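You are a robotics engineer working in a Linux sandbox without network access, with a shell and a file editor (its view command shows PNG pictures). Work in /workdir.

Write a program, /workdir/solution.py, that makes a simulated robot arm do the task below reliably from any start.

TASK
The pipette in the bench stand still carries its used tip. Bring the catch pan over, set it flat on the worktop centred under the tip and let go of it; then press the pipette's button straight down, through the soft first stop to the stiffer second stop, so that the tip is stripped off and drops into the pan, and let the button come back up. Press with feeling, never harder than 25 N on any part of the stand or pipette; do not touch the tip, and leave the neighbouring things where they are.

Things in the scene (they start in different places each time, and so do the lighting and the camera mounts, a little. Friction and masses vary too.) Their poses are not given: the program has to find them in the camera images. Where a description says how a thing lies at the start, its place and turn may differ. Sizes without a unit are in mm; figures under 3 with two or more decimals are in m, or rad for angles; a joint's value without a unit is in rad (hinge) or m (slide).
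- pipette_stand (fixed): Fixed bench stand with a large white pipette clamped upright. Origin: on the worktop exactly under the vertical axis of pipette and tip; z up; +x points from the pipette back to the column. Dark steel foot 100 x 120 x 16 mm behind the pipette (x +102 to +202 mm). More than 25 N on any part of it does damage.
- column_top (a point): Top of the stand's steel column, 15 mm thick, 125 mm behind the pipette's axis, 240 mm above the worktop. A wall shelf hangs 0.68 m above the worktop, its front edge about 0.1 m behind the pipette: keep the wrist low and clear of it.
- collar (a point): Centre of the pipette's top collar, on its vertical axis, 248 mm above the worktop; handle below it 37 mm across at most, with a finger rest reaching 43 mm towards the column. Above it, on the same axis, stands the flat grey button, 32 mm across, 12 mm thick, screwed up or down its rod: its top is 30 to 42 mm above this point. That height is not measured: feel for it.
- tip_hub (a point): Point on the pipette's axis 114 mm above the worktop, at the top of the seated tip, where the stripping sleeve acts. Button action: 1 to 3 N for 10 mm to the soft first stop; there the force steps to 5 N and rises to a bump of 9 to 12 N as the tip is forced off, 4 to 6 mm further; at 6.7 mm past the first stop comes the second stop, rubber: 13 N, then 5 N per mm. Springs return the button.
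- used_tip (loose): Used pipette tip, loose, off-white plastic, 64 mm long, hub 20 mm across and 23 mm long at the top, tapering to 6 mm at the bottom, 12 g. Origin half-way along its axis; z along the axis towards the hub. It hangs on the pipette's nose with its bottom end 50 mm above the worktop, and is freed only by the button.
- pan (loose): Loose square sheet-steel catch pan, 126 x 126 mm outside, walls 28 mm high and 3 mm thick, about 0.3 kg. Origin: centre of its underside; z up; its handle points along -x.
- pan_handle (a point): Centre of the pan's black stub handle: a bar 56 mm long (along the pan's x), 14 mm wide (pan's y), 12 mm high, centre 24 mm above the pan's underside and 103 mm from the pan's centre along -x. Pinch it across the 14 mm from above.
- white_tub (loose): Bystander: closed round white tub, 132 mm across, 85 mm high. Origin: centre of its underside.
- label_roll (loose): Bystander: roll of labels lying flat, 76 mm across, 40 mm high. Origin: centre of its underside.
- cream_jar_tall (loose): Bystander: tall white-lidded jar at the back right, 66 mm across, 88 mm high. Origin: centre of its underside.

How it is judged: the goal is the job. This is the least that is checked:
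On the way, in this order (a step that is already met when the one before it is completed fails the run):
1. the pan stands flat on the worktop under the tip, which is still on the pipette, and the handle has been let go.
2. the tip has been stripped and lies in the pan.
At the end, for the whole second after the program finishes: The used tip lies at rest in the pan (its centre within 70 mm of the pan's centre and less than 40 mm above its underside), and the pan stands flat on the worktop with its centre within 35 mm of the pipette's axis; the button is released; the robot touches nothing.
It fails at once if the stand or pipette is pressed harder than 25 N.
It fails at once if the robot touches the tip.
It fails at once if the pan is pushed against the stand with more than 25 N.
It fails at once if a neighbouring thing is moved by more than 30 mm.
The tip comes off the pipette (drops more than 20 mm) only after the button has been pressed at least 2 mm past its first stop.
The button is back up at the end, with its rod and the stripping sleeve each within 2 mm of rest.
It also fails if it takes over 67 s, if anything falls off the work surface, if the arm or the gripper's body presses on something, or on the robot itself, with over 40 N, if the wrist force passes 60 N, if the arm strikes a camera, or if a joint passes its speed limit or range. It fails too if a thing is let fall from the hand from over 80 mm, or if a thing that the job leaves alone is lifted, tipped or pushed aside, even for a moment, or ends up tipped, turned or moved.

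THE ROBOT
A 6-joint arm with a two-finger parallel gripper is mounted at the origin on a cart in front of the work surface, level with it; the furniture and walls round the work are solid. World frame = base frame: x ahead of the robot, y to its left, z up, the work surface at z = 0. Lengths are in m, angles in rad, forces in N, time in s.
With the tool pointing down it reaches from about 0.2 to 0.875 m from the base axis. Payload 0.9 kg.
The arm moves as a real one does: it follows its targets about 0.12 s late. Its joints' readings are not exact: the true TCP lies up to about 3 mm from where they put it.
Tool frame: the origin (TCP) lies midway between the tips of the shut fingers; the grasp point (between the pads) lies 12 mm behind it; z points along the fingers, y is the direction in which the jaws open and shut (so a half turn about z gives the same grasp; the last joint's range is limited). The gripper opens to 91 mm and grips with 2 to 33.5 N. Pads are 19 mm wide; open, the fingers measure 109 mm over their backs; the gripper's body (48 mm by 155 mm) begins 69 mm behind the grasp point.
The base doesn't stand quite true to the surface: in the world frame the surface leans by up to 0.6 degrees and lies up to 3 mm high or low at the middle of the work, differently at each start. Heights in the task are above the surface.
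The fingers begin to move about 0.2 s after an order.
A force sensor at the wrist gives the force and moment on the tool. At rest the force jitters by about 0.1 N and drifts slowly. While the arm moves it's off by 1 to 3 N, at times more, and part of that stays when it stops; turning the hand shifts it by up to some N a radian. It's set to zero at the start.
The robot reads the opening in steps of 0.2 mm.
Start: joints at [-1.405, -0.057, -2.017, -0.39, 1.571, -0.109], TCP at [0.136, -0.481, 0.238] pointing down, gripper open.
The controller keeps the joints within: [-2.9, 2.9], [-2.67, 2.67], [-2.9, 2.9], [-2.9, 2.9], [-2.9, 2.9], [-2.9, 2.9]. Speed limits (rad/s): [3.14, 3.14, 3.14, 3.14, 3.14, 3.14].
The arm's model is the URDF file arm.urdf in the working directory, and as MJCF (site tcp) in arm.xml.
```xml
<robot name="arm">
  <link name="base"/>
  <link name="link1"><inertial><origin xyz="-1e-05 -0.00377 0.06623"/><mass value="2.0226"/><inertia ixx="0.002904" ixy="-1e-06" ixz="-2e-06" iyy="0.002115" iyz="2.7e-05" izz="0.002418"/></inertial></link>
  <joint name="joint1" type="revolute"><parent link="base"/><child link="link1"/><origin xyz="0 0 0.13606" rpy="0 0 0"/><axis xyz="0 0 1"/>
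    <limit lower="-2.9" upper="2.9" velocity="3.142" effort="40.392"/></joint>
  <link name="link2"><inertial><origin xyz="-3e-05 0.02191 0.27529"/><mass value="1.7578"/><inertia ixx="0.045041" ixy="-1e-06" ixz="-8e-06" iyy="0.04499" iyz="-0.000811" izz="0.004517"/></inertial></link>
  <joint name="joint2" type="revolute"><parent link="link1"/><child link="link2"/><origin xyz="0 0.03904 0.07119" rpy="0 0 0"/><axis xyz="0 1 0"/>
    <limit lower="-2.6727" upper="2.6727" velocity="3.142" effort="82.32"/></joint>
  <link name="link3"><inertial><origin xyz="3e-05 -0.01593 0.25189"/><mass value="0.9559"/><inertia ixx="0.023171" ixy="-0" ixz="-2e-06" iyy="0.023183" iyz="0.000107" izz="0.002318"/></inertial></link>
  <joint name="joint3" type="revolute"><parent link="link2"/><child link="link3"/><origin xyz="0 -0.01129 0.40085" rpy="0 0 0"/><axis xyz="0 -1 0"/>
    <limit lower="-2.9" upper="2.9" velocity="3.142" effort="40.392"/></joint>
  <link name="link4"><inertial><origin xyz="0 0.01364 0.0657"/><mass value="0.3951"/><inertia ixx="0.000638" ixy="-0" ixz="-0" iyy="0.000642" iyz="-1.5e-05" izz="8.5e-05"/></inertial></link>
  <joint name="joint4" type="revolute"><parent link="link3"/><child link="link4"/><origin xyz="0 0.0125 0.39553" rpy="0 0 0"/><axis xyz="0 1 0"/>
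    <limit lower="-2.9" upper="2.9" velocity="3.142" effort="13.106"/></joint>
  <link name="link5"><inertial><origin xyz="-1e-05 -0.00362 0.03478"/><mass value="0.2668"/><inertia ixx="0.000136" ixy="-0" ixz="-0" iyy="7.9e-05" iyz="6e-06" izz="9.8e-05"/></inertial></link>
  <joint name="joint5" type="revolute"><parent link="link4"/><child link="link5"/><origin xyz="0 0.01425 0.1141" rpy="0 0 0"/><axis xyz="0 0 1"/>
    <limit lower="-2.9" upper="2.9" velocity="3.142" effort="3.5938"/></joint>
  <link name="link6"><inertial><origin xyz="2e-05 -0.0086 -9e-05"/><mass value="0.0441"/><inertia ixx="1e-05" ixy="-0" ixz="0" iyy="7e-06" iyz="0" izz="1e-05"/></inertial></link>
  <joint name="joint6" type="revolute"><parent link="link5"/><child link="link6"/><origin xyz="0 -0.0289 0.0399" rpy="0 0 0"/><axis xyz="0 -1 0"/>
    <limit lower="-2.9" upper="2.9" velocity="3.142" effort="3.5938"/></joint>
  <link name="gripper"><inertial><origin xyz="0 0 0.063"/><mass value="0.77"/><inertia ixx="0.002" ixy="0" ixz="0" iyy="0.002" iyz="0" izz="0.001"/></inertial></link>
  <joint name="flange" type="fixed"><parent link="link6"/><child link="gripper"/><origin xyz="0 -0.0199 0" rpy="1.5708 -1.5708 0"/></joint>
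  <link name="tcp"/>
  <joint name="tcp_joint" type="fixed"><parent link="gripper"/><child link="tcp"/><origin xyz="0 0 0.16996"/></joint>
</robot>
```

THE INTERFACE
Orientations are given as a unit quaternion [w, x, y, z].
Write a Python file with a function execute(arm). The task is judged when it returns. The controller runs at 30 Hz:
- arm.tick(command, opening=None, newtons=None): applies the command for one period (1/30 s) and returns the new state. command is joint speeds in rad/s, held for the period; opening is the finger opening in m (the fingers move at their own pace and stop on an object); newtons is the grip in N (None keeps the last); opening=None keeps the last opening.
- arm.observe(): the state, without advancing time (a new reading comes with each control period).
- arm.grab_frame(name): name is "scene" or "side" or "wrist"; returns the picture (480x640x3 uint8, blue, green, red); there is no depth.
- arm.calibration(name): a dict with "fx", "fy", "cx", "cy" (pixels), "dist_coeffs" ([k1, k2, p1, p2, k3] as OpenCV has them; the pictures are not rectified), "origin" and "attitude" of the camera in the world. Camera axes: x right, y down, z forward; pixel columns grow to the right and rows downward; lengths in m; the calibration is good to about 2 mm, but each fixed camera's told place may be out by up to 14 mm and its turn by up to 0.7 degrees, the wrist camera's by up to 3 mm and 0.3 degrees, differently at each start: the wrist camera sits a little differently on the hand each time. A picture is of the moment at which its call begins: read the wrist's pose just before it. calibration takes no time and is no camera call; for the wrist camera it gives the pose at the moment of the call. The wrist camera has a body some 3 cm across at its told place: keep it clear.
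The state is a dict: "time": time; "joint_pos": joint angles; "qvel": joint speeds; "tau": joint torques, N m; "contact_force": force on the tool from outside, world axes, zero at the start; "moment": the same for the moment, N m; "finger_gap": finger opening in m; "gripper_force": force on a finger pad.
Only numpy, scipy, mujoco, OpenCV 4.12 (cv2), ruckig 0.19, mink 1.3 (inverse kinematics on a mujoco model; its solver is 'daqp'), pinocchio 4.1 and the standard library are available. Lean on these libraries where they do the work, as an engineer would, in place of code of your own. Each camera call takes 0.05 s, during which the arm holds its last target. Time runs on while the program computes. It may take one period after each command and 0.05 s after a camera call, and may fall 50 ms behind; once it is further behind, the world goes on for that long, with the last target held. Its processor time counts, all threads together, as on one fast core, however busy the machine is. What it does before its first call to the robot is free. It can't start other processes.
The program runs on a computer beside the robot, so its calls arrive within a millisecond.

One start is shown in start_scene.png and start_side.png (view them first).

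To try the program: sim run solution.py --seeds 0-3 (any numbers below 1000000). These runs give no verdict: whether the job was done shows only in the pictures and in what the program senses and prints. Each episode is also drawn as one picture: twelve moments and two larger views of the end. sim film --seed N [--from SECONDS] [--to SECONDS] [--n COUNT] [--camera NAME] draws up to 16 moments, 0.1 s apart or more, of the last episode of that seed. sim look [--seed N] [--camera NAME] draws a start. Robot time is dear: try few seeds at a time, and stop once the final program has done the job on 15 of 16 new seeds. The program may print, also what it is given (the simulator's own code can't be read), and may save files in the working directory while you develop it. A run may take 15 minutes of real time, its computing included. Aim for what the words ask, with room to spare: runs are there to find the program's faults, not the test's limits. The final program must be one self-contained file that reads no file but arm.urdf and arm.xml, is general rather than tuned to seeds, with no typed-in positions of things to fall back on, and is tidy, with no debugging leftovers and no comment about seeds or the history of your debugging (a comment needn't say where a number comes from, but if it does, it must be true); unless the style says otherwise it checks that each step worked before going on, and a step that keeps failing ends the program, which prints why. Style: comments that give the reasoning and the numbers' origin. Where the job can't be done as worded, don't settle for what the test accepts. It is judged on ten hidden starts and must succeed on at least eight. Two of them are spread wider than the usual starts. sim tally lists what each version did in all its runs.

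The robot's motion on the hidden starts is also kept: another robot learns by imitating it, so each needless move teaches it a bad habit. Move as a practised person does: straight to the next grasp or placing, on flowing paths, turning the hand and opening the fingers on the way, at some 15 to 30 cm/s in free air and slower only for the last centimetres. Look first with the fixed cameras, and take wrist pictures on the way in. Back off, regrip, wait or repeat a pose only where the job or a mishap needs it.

```bash
cd /workdir; ls -la; cat arm.xml; sim --help
```

View /workdir/start_scene.png

View /workdir/start_side.png

```text
total 996
drwxr-xr-x  3 agent agent   4096 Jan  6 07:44 .
drwxr-xr-x 23 root  root    4096 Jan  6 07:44 ..
-rw-r--r--  1 agent agent   3027 Jan  1  1970 arm.urdf
-rw-r--r--  1 agent agent   2070 Jan  1  1970 arm.xml
drwxr-xr-x  2 agent agent   4096 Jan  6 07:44 pics
-rw-r--r--  1 agent agent 501811 Jan  1  1970 start_scene.png
-rw-r--r--  1 agent agent 494452 Jan  1  1970 start_side.png
<mujoco model="arm">
  <compiler angle="radian" eulerseq="XYZ"/>
  <worldbody>
    <body name="link1" pos="0 0 0.13606" euler="0 0 0">
      <joint name="joint1" axis="0 0 1" range="-2.9 2.9" armature="0.183"/>
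      <inertial pos="-1e-05 -0.00377 0.06623" mass="2.0226" fullinertia="0.002904 0.002115 0.002418 -1e-06 -2e-06 2.7e-05"/>
      <body name="link2" pos="0 0.03904 0.07119" euler="0 0 0">
        <joint name="joint2" axis="0 1 0" range="-2.6727 2.6727" armature="0.322"/>
        <inertial pos="-3e-05 0.02191 0.27529" mass="1.7578" fullinertia="0.045041 0.04499 0.004517 -1e-06 -8e-06 -0.000811"/>
        <body name="link3" pos="0 -0.01129 0.40085" euler="0 0 0">
          <joint name="joint3" axis="0 -1 0" range="-2.9 2.9" armature="0.103"/>
          <inertial pos="3e-05 -0.01593 0.25189" mass="0.9559" fullinertia="0.023171 0.023183 0.002318 -0 -2e-06 0.000107"/>
          <body name="link4" pos="0 0.0125 0.39553" euler="0 0 0">
            <joint name="joint4" axis="0 1 0" range="-2.9 2.9" armature="0.0243"/>
            <inertial pos="0 0.01364 0.0657" mass="0.3951" fullinertia="0.000638 0.000642 8.5e-05 -0 -0 -1.5e-05"/>
            <body name="link5" pos="0 0.01425 0.1141" euler="0 0 0">
              <joint name="joint5" axis="0 0 1" range="-2.9 2.9" armature="0.00705"/>
              <inertial pos="-1e-05 -0.00362 0.03478" mass="0.2668" fullinertia="0.000136 7.9e-05 9.8e-05 -0 -0 6e-06"/>
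              <body name="link6" pos="0 -0.0289 0.0399" euler="0 0 0">
                <joint name="joint6" axis="0 -1 0" range="-2.9 2.9" armature="0.00328"/>
                <inertial pos="2e-05 -0.0086 -9e-05" mass="0.0441" fullinertia="1e-05 7e-06 1e-05 -0 0 0"/>
                <body name="gripper" pos="0 -0.0199 0" euler="1.5708 -1.5708 0">
                  <inertial pos="0 0 0.063" mass="0.77" diaginertia="0.002 0.002 0.001"/>
                  <site name="tcp" pos="0 0 0.16996"/>
                </body>
              </body>
            </body>
          </body>
        </body>
      </body>
    </body>
  </worldbody>
</mujoco>usage: sim [-h] {run,look,film,tally} ...

positional arguments:
  {run,look,film,tally}

options:
  -h, --help            show this help message and exit
```

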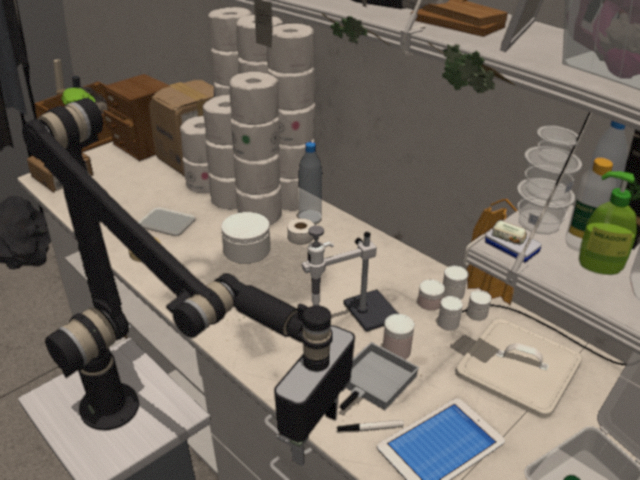

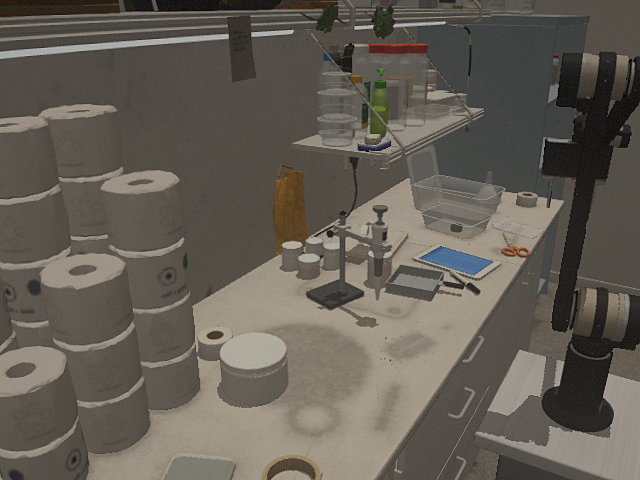

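```bash
cd /workdir; for c in run look film tally; do sim $c --help; done; ls pics; nproc; python -c "import matplotlib; print(matplotlib.__version__)"; for s in 1 2 3 4 5 6; do sim look --seed $s; done; ls pics
```

```text
usage: sim run [-h] [--seeds SEEDS] [--film] program

positional arguments:
  program

options:
  -h, --help     show this help message and exit
  --seeds SEEDS
  --film
usage: sim look [-h] [--seed SEED] [--camera CAMERA]

options:
  -h, --help       show this help message and exit
  --seed SEED
  --camera CAMERA
usage: sim film [-h] [--seed SEED] [--from START] [--to STOP] [--n N]
                [--camera CAMERA]

options:
  -h, --help       show this help message and exit
  --seed SEED
  --from START
  --to STOP
  --n N
  --camera CAMERA
usage: sim tally [-h] [program]

positional arguments:
  program

options:
  -h, --help  show this help message and exit
4
picture: /workdir/pics/look_1.png
picture: /workdir/pics/look_2.png
picture: /workdir/pics/look_3.png
picture: /workdir/pics/look_4.png
picture: /workdir/pics/look_5.png
picture: /workdir/pics/look_6.png
look_1.png
look_2.png
look_3.png
look_4.png
look_5.png
look_6.png
Traceback (most recent call last):
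  File "<string>", line 1, in <module>
    import matplotlib; print(matplotlib.__version__)
    ^^^^^^^^^^^^^^^^^
ModuleNotFoundError: No module named 'matplotlib'
```

```bash
cd /workdir; mkdir -p dev data; cat > dev/probe0.py <<'E'
import numpy as np, cv2, pickle, os, time
def execute(arm):
    d={}
    for n in ("scene","side","wrist"):
        d[n]=(arm.calibration(n),arm.grab_frame(n))
    d['s']=arm.observe()
    k=len([f for f in os.listdir('/workdir/data') if f.startswith('p0_')])
    pickle.dump(d,open('/workdir/data/p0_%d_%d.pkl'%(time.time()*1000,k),'wb'))
    print({n:d[n][0] for n in ("scene","side","wrist")},d['s'])
E
sim run dev/probe0.py --seeds 0-1; ls data pics; python -c "
import cv2;print(cv2.imread('pics/look_1.png').shape)"
```

View /workdir/pics/look_1.png

```text
seed 0: ran (1.45 s)
  peaks (forces smoothed over 0.04 s; joint_speed as a share of its limit): {'wrist_N': 0.13, 'joint_speed': 0.0}
  printed:
    {'scene': {'fx': 635.980590504184, 'fy': 635.980590504184, 'cx': 320.5542100441858, 'cy': 237.53477404264834, 'dist_coeffs': array([-0.22085173,  0.        ,  0.        ,  0.        ,  0.        ]), 'origin': array([-0.28681697, -0.92837054,  0.99529792]), 'attitude': array([-0.43825109,  0.80881455, -0.35408487,  0.16846045])}, 'side': {'fx': 577.4768268491254, 'fy': 577.4768268491254, 'cx': 326.9760658824376, 'cy': 250.3469780934716, 'dist_coeffs': array([-0.06427276,  0.        ,  0.        ,  0.        ,  0.        ]), 'origin': array([-0.06216074,  0.99304908,  0.67584612]), 'attitude': array([ 0.15456048, -0.22228793,  0.80479006, -0.52821595])}, 'wrist': {'fx': 440.99374977595943, 'fy': 440.99374977595943, 'cx': 320.04745864977883, 'cy': 235.31876984805396, 'dist_coeffs': array([0.0123642, 0.       , 0.       , 0.       , 0.       ]), 'origin': array([ 0.17242664, -0.55453615,  0.38355264]), 'attitude': array([-0.0216921 , -0.13573051,  0.97833857,  0.15479121])}} {'time': 0.15, 'joint_pos': array([-1.40437451, -0.05488857, -2.02000841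, -0.38686345,  1.56968709,
           -0.10920827]), 'qvel': array([-0.00049626, -0.00041878,  0.00205264,  0.00013624, -0.00132279,
            0.00059973]), 'tau': array([ 2.72578546e-02, -8.39056046e+00,  9.40331711e+00, -1.97886314e+00,
            7.31643066e-03, -1.89919567e-02]), 'contact_force': array([-0.00385282,  0.10201809,  0.01064745]), 'moment': array([ 0.00043523, -0.00661151,  0.00277585]), 'gripper_force': 0.0, 'finger_gap': 0.09114}
seed 1: ran (1.45 s)
  peaks (forces smoothed over 0.04 s; joint_speed as a share of its limit): {'wrist_N': 0.13, 'joint_speed': 0.0}
  printed:
    {'scene': {'fx': 635.980590504184, 'fy': 635.980590504184, 'cx': 320.5542100441858, 'cy': 237.53477404264834, 'dist_coeffs': array([-0.22085173,  0.        ,  0.        ,  0.        ,  0.        ]), 'origin': array([-0.25910989, -0.90155074,  0.99984309]), 'attitude': array([-0.43344509,  0.81463765, -0.34277542,  0.17605641])}, 'side': {'fx': 577.4768268491254, 'fy': 577.4768268491254, 'cx': 326.9760658824376, 'cy': 250.3469780934716, 'dist_coeffs': array([-0.06427276,  0.        ,  0.        ,  0.        ,  0.        ]), 'origin': array([-0.03872312,  1.00133489,  0.69601987]), 'attitude': array([ 0.14046047, -0.21988763,  0.80987223, -0.52538296])}, 'wrist': {'fx': 440.99374977595943, 'fy': 440.99374977595943, 'cx': 320.04745864977883, 'cy': 235.31876984805396, 'dist_coeffs': array([0.0123642, 0.       , 0.       , 0.       , 0.       ]), 'origin': array([ 0.17109224, -0.55493042,  0.38350576]), 'attitude': array([-0.02249805, -0.13447882,  0.97849342,  0.15478989])}} {'time': 0.15, 'joint_pos': array([-1.40652191, -0.05489203, -2.0200164 , -0.3868356 ,  1.56770055,
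           -0.10910349]), 'qvel': array([-0.00110112,  0.00190069, -0.00060258, -0.00071232, -0.00105988,
           -0.00237993]), 'tau': array([ 5.71374047e-02, -8.45630418e+00,  9.39410827e+00, -2.02226486e+00,
            5.26333515e-02, -9.71033674e-04]), 'contact_force': array([0.04085367, 0.0263784 , 0.10481281]), 'moment': array([ 0.00739142, -0.00167525,  0.00693974]), 'gripper_force': 0.0, 'finger_gap': 0.09114}
2 run
data:
p0_1799221586326_0.pkl
p0_1799221587368_1.pkl

pics:
look_1.png
look_2.png
look_3.png
look_4.png
look_5.png
look_6.png
(480, 640, 3)
```

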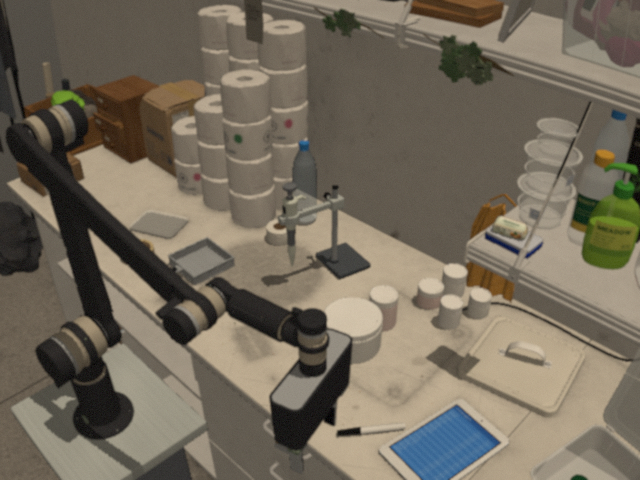

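```bash
cd /workdir; sim run dev/probe0.py --seeds 2-23 | grep -c ran; cat > dev/mont.py <<'E'
import pickle,glob,cv2,numpy as np
D=[pickle.load(open(f,'rb')) for f in sorted(glob.glob('data/p0_*'))]
for n,(x0,y0,w,h) in (('scene',(120,160,380,290)),('side',(170,160,380,290))):
  for k in range(2):
    ims=[cv2.putText(d[n][1][y0:y0+h,x0:x0+w].copy(),str(i+12*k),(5,20),0,.7,(0,0,255),2) for i,d in enumerate(D[12*k:12*k+12])]
    cv2.imwrite(f'pics/m_{n}{k}.png',np.vstack([np.hstack(ims[i:i+4]) for i in range(0,12,4)]))
cv2.imwrite('pics/w.png',D[0]['wrist'][1])
E
python dev/mont.py
```

View /workdir/pics/m_scene0.png

View /workdir/pics/m_side0.png

View /workdir/pics/m_side1.png

View /workdir/pics/w.png

```text
22
```

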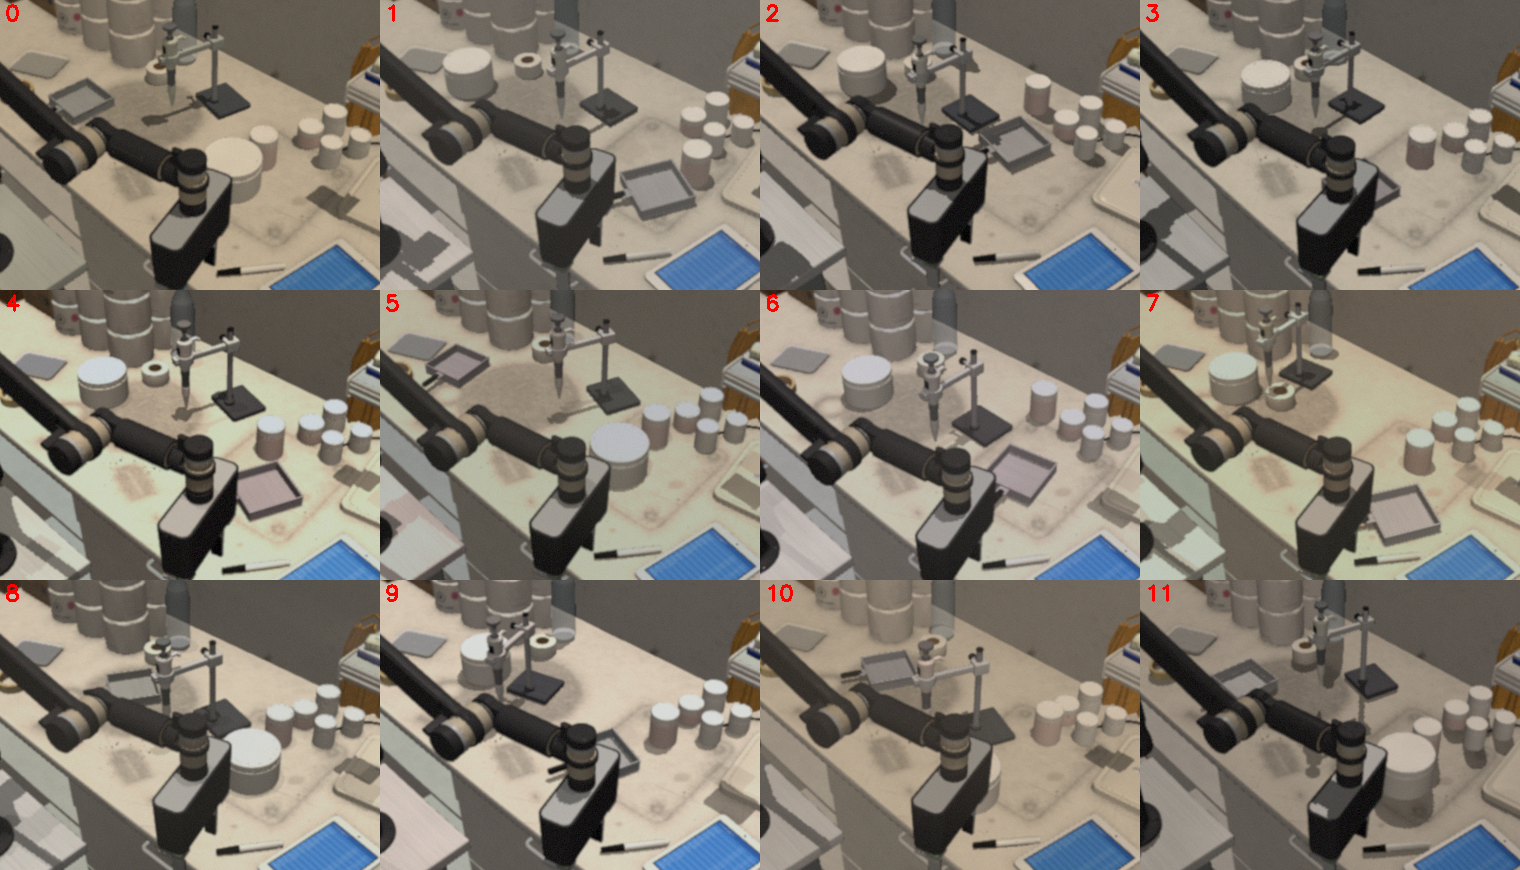

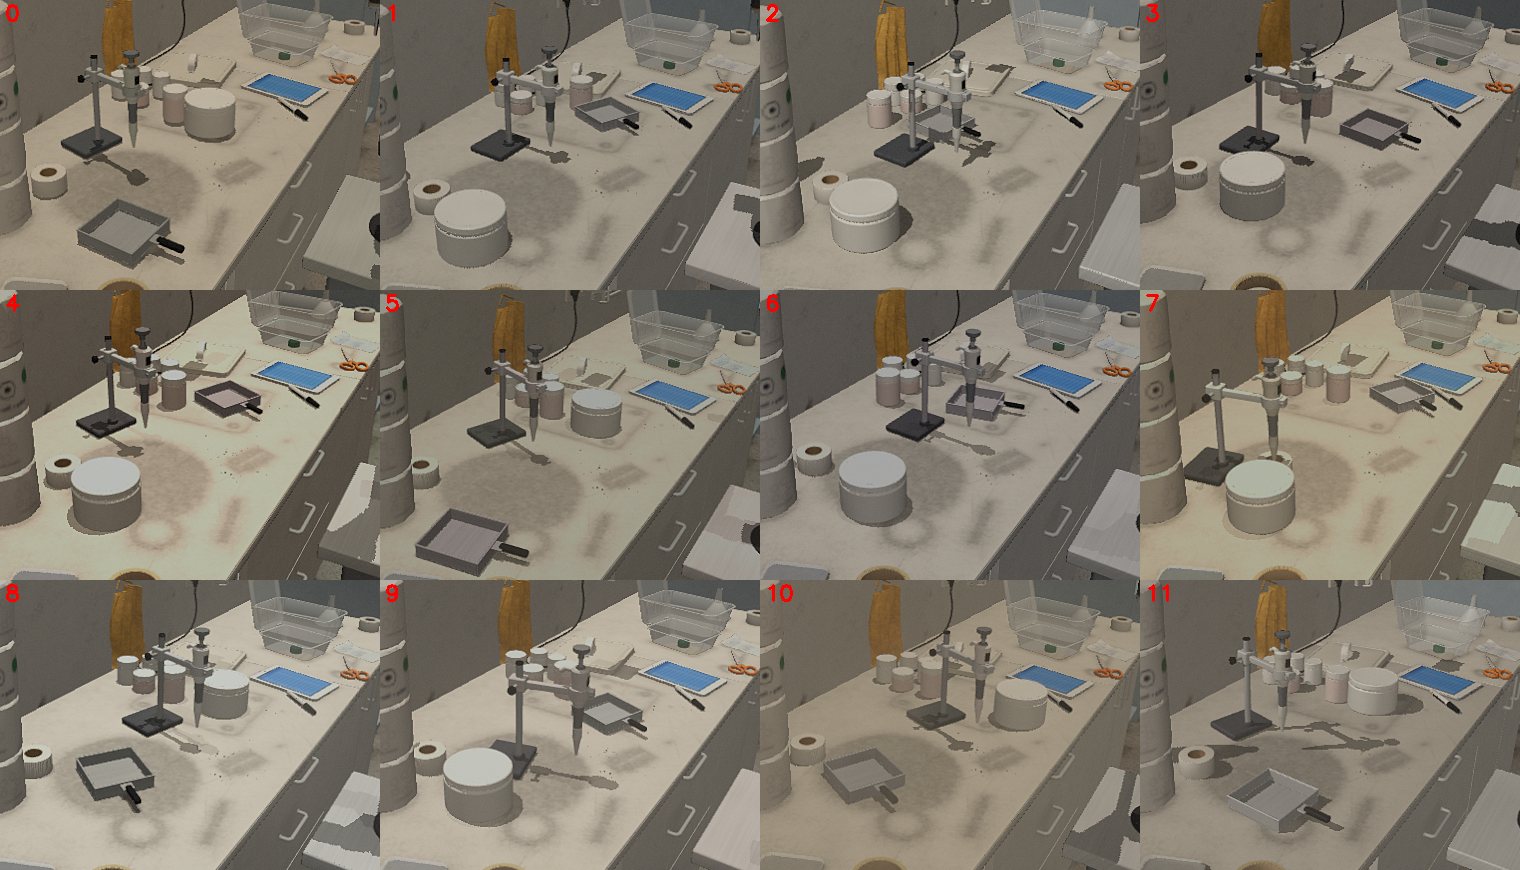

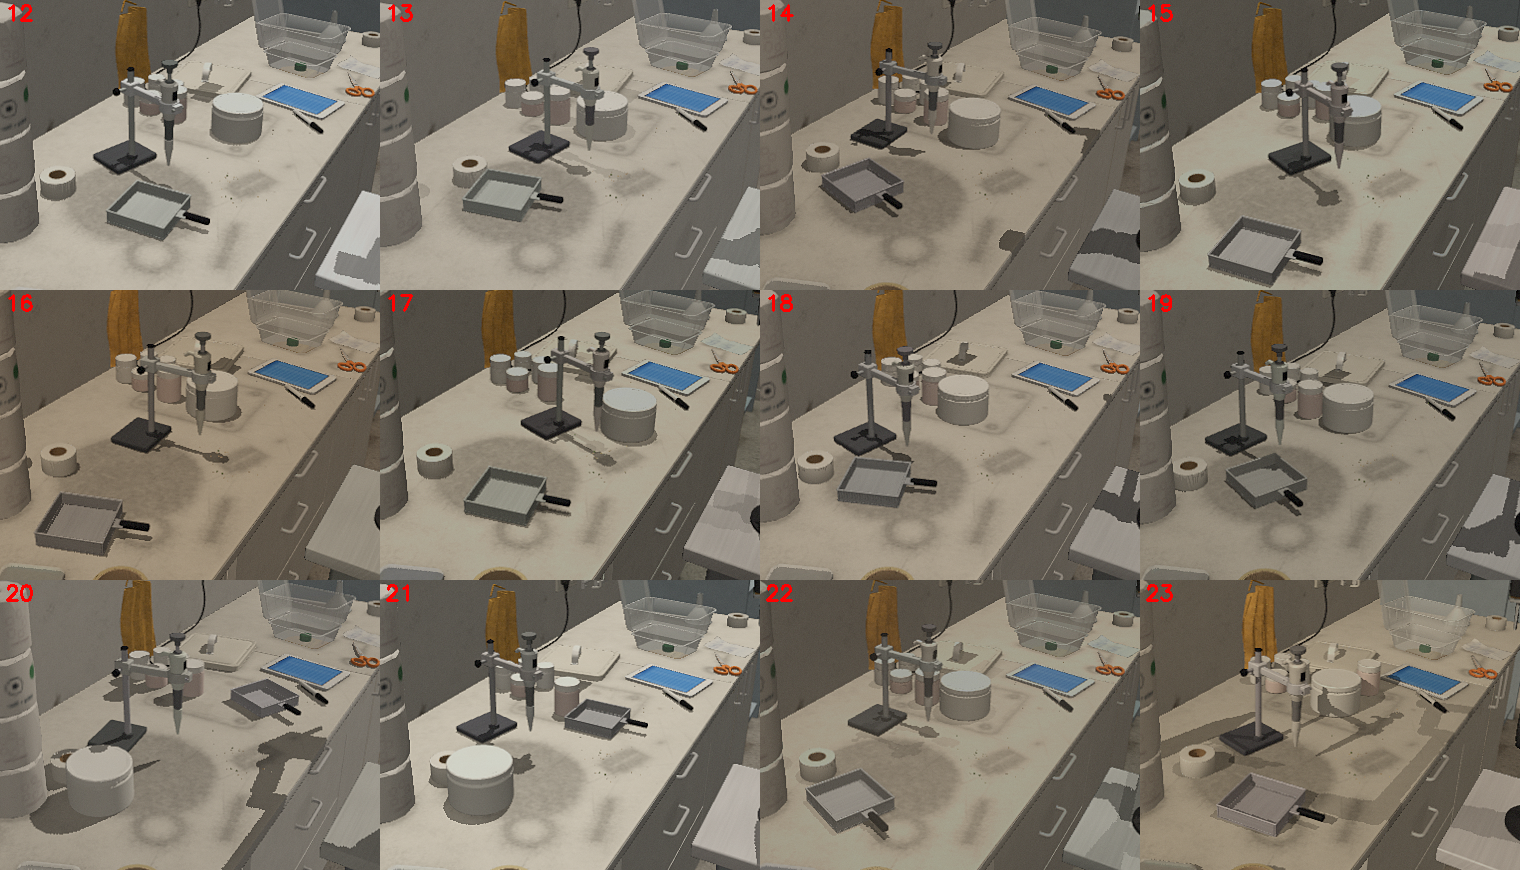

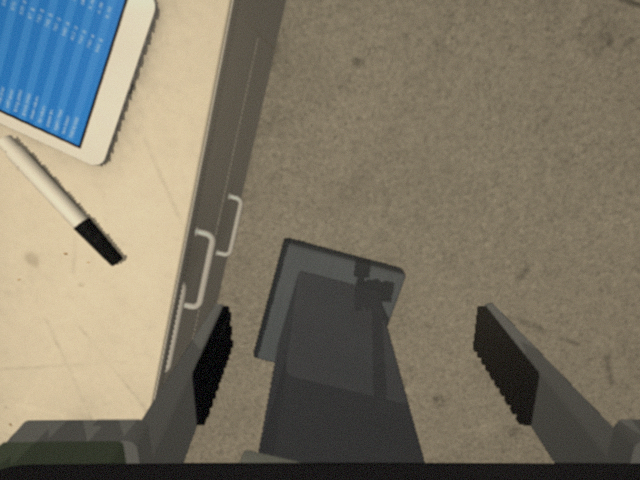

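```bash
cd /workdir; cat > dev/g.py <<'E'
import pickle,glob,cv2,numpy as np,mujoco
from scipy.spatial.transform import Rotation as Ro
np.set_printoptions(precision=4,suppress=True)
D=[pickle.load(open(f,'rb')) for f in sorted(glob.glob('data/p0_*'))]
m=mujoco.MjModel.from_xml_path('arm.xml');dd=mujoco.MjData(m)
for d in D[:3]:
    dd.qpos[:]=d['s']['joint_pos'];mujoco.mj_forward(m,dd)
    p=dd.site_xpos[0];R=dd.site_xmat[0].reshape(3,3)
    c=d['wrist'][0];Rc=Ro.from_quat(c['attitude'],scalar_first=True).as_matrix()
    print(p,R,R.T@(c['origin']-p),R.T@Rc,sep='\n')
print(dd.xpos)
ims=[cv2.resize(D[i]['side'][1][y:y+160,x:x+130],None,fx=4,fy=4,interpolation=cv2.INTER_CUBIC) for i,x,y in ((12,250,200),(7,200,210),(9,275,210))]
ims2=[cv2.resize(D[i]['scene'][1][y:y+160,x:x+130],None,fx=4,fy=4,interpolation=cv2.INTER_CUBIC) for i,x,y in ((0,260,170),(6,260,190),(9,200,170))]
cv2.imwrite('pics/z.png',np.vstack([np.hstack(ims),np.hstack(ims2)]))
E
python dev/g.py
```

View /workdir/pics/z.png

```text
[ 0.1341 -0.4801  0.2356]
[[ 0.27   -0.9629 -0.0043]
 [-0.9628 -0.27    0.0069]
 [-0.0078  0.0023 -1.    ]]
[ 0.0809 -0.015  -0.1485]
[[ 0.0001 -0.9534 -0.3016]
 [ 1.      0.0001  0.0002]
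 [-0.0001 -0.3016  0.9534]]
[ 0.1356 -0.4797  0.2356]
[[ 0.2721 -0.9623 -0.0023]
 [-0.9622 -0.2722  0.0072]
 [-0.0075  0.0003 -1.    ]]
[ 0.0809 -0.015  -0.1485]
[[ 0.0001 -0.9534 -0.3016]
 [ 1.      0.0001  0.0002]
 [-0.0001 -0.3016  0.9534]]
[ 0.1362 -0.4795  0.2367]
[[ 0.2727 -0.9621 -0.0002]
 [-0.9621 -0.2727  0.0053]
 [-0.0051 -0.0013 -1.    ]]
[ 0.0809 -0.015  -0.1485]
[[ 0.0001 -0.9534 -0.3016]
 [ 1.      0.0001  0.0001]
 [-0.0001 -0.3016  0.9534]]
[[ 0.      0.      0.    ]
 [ 0.      0.      0.1361]
 [ 0.0385  0.0065  0.2072]
 [ 0.0236  0.0272  0.6074]
 [ 0.0966 -0.3312  0.4563]
 [ 0.1296 -0.4413  0.4557]
 [ 0.1363 -0.4805  0.4266]
 [ 0.1363 -0.4804  0.4067]]
```

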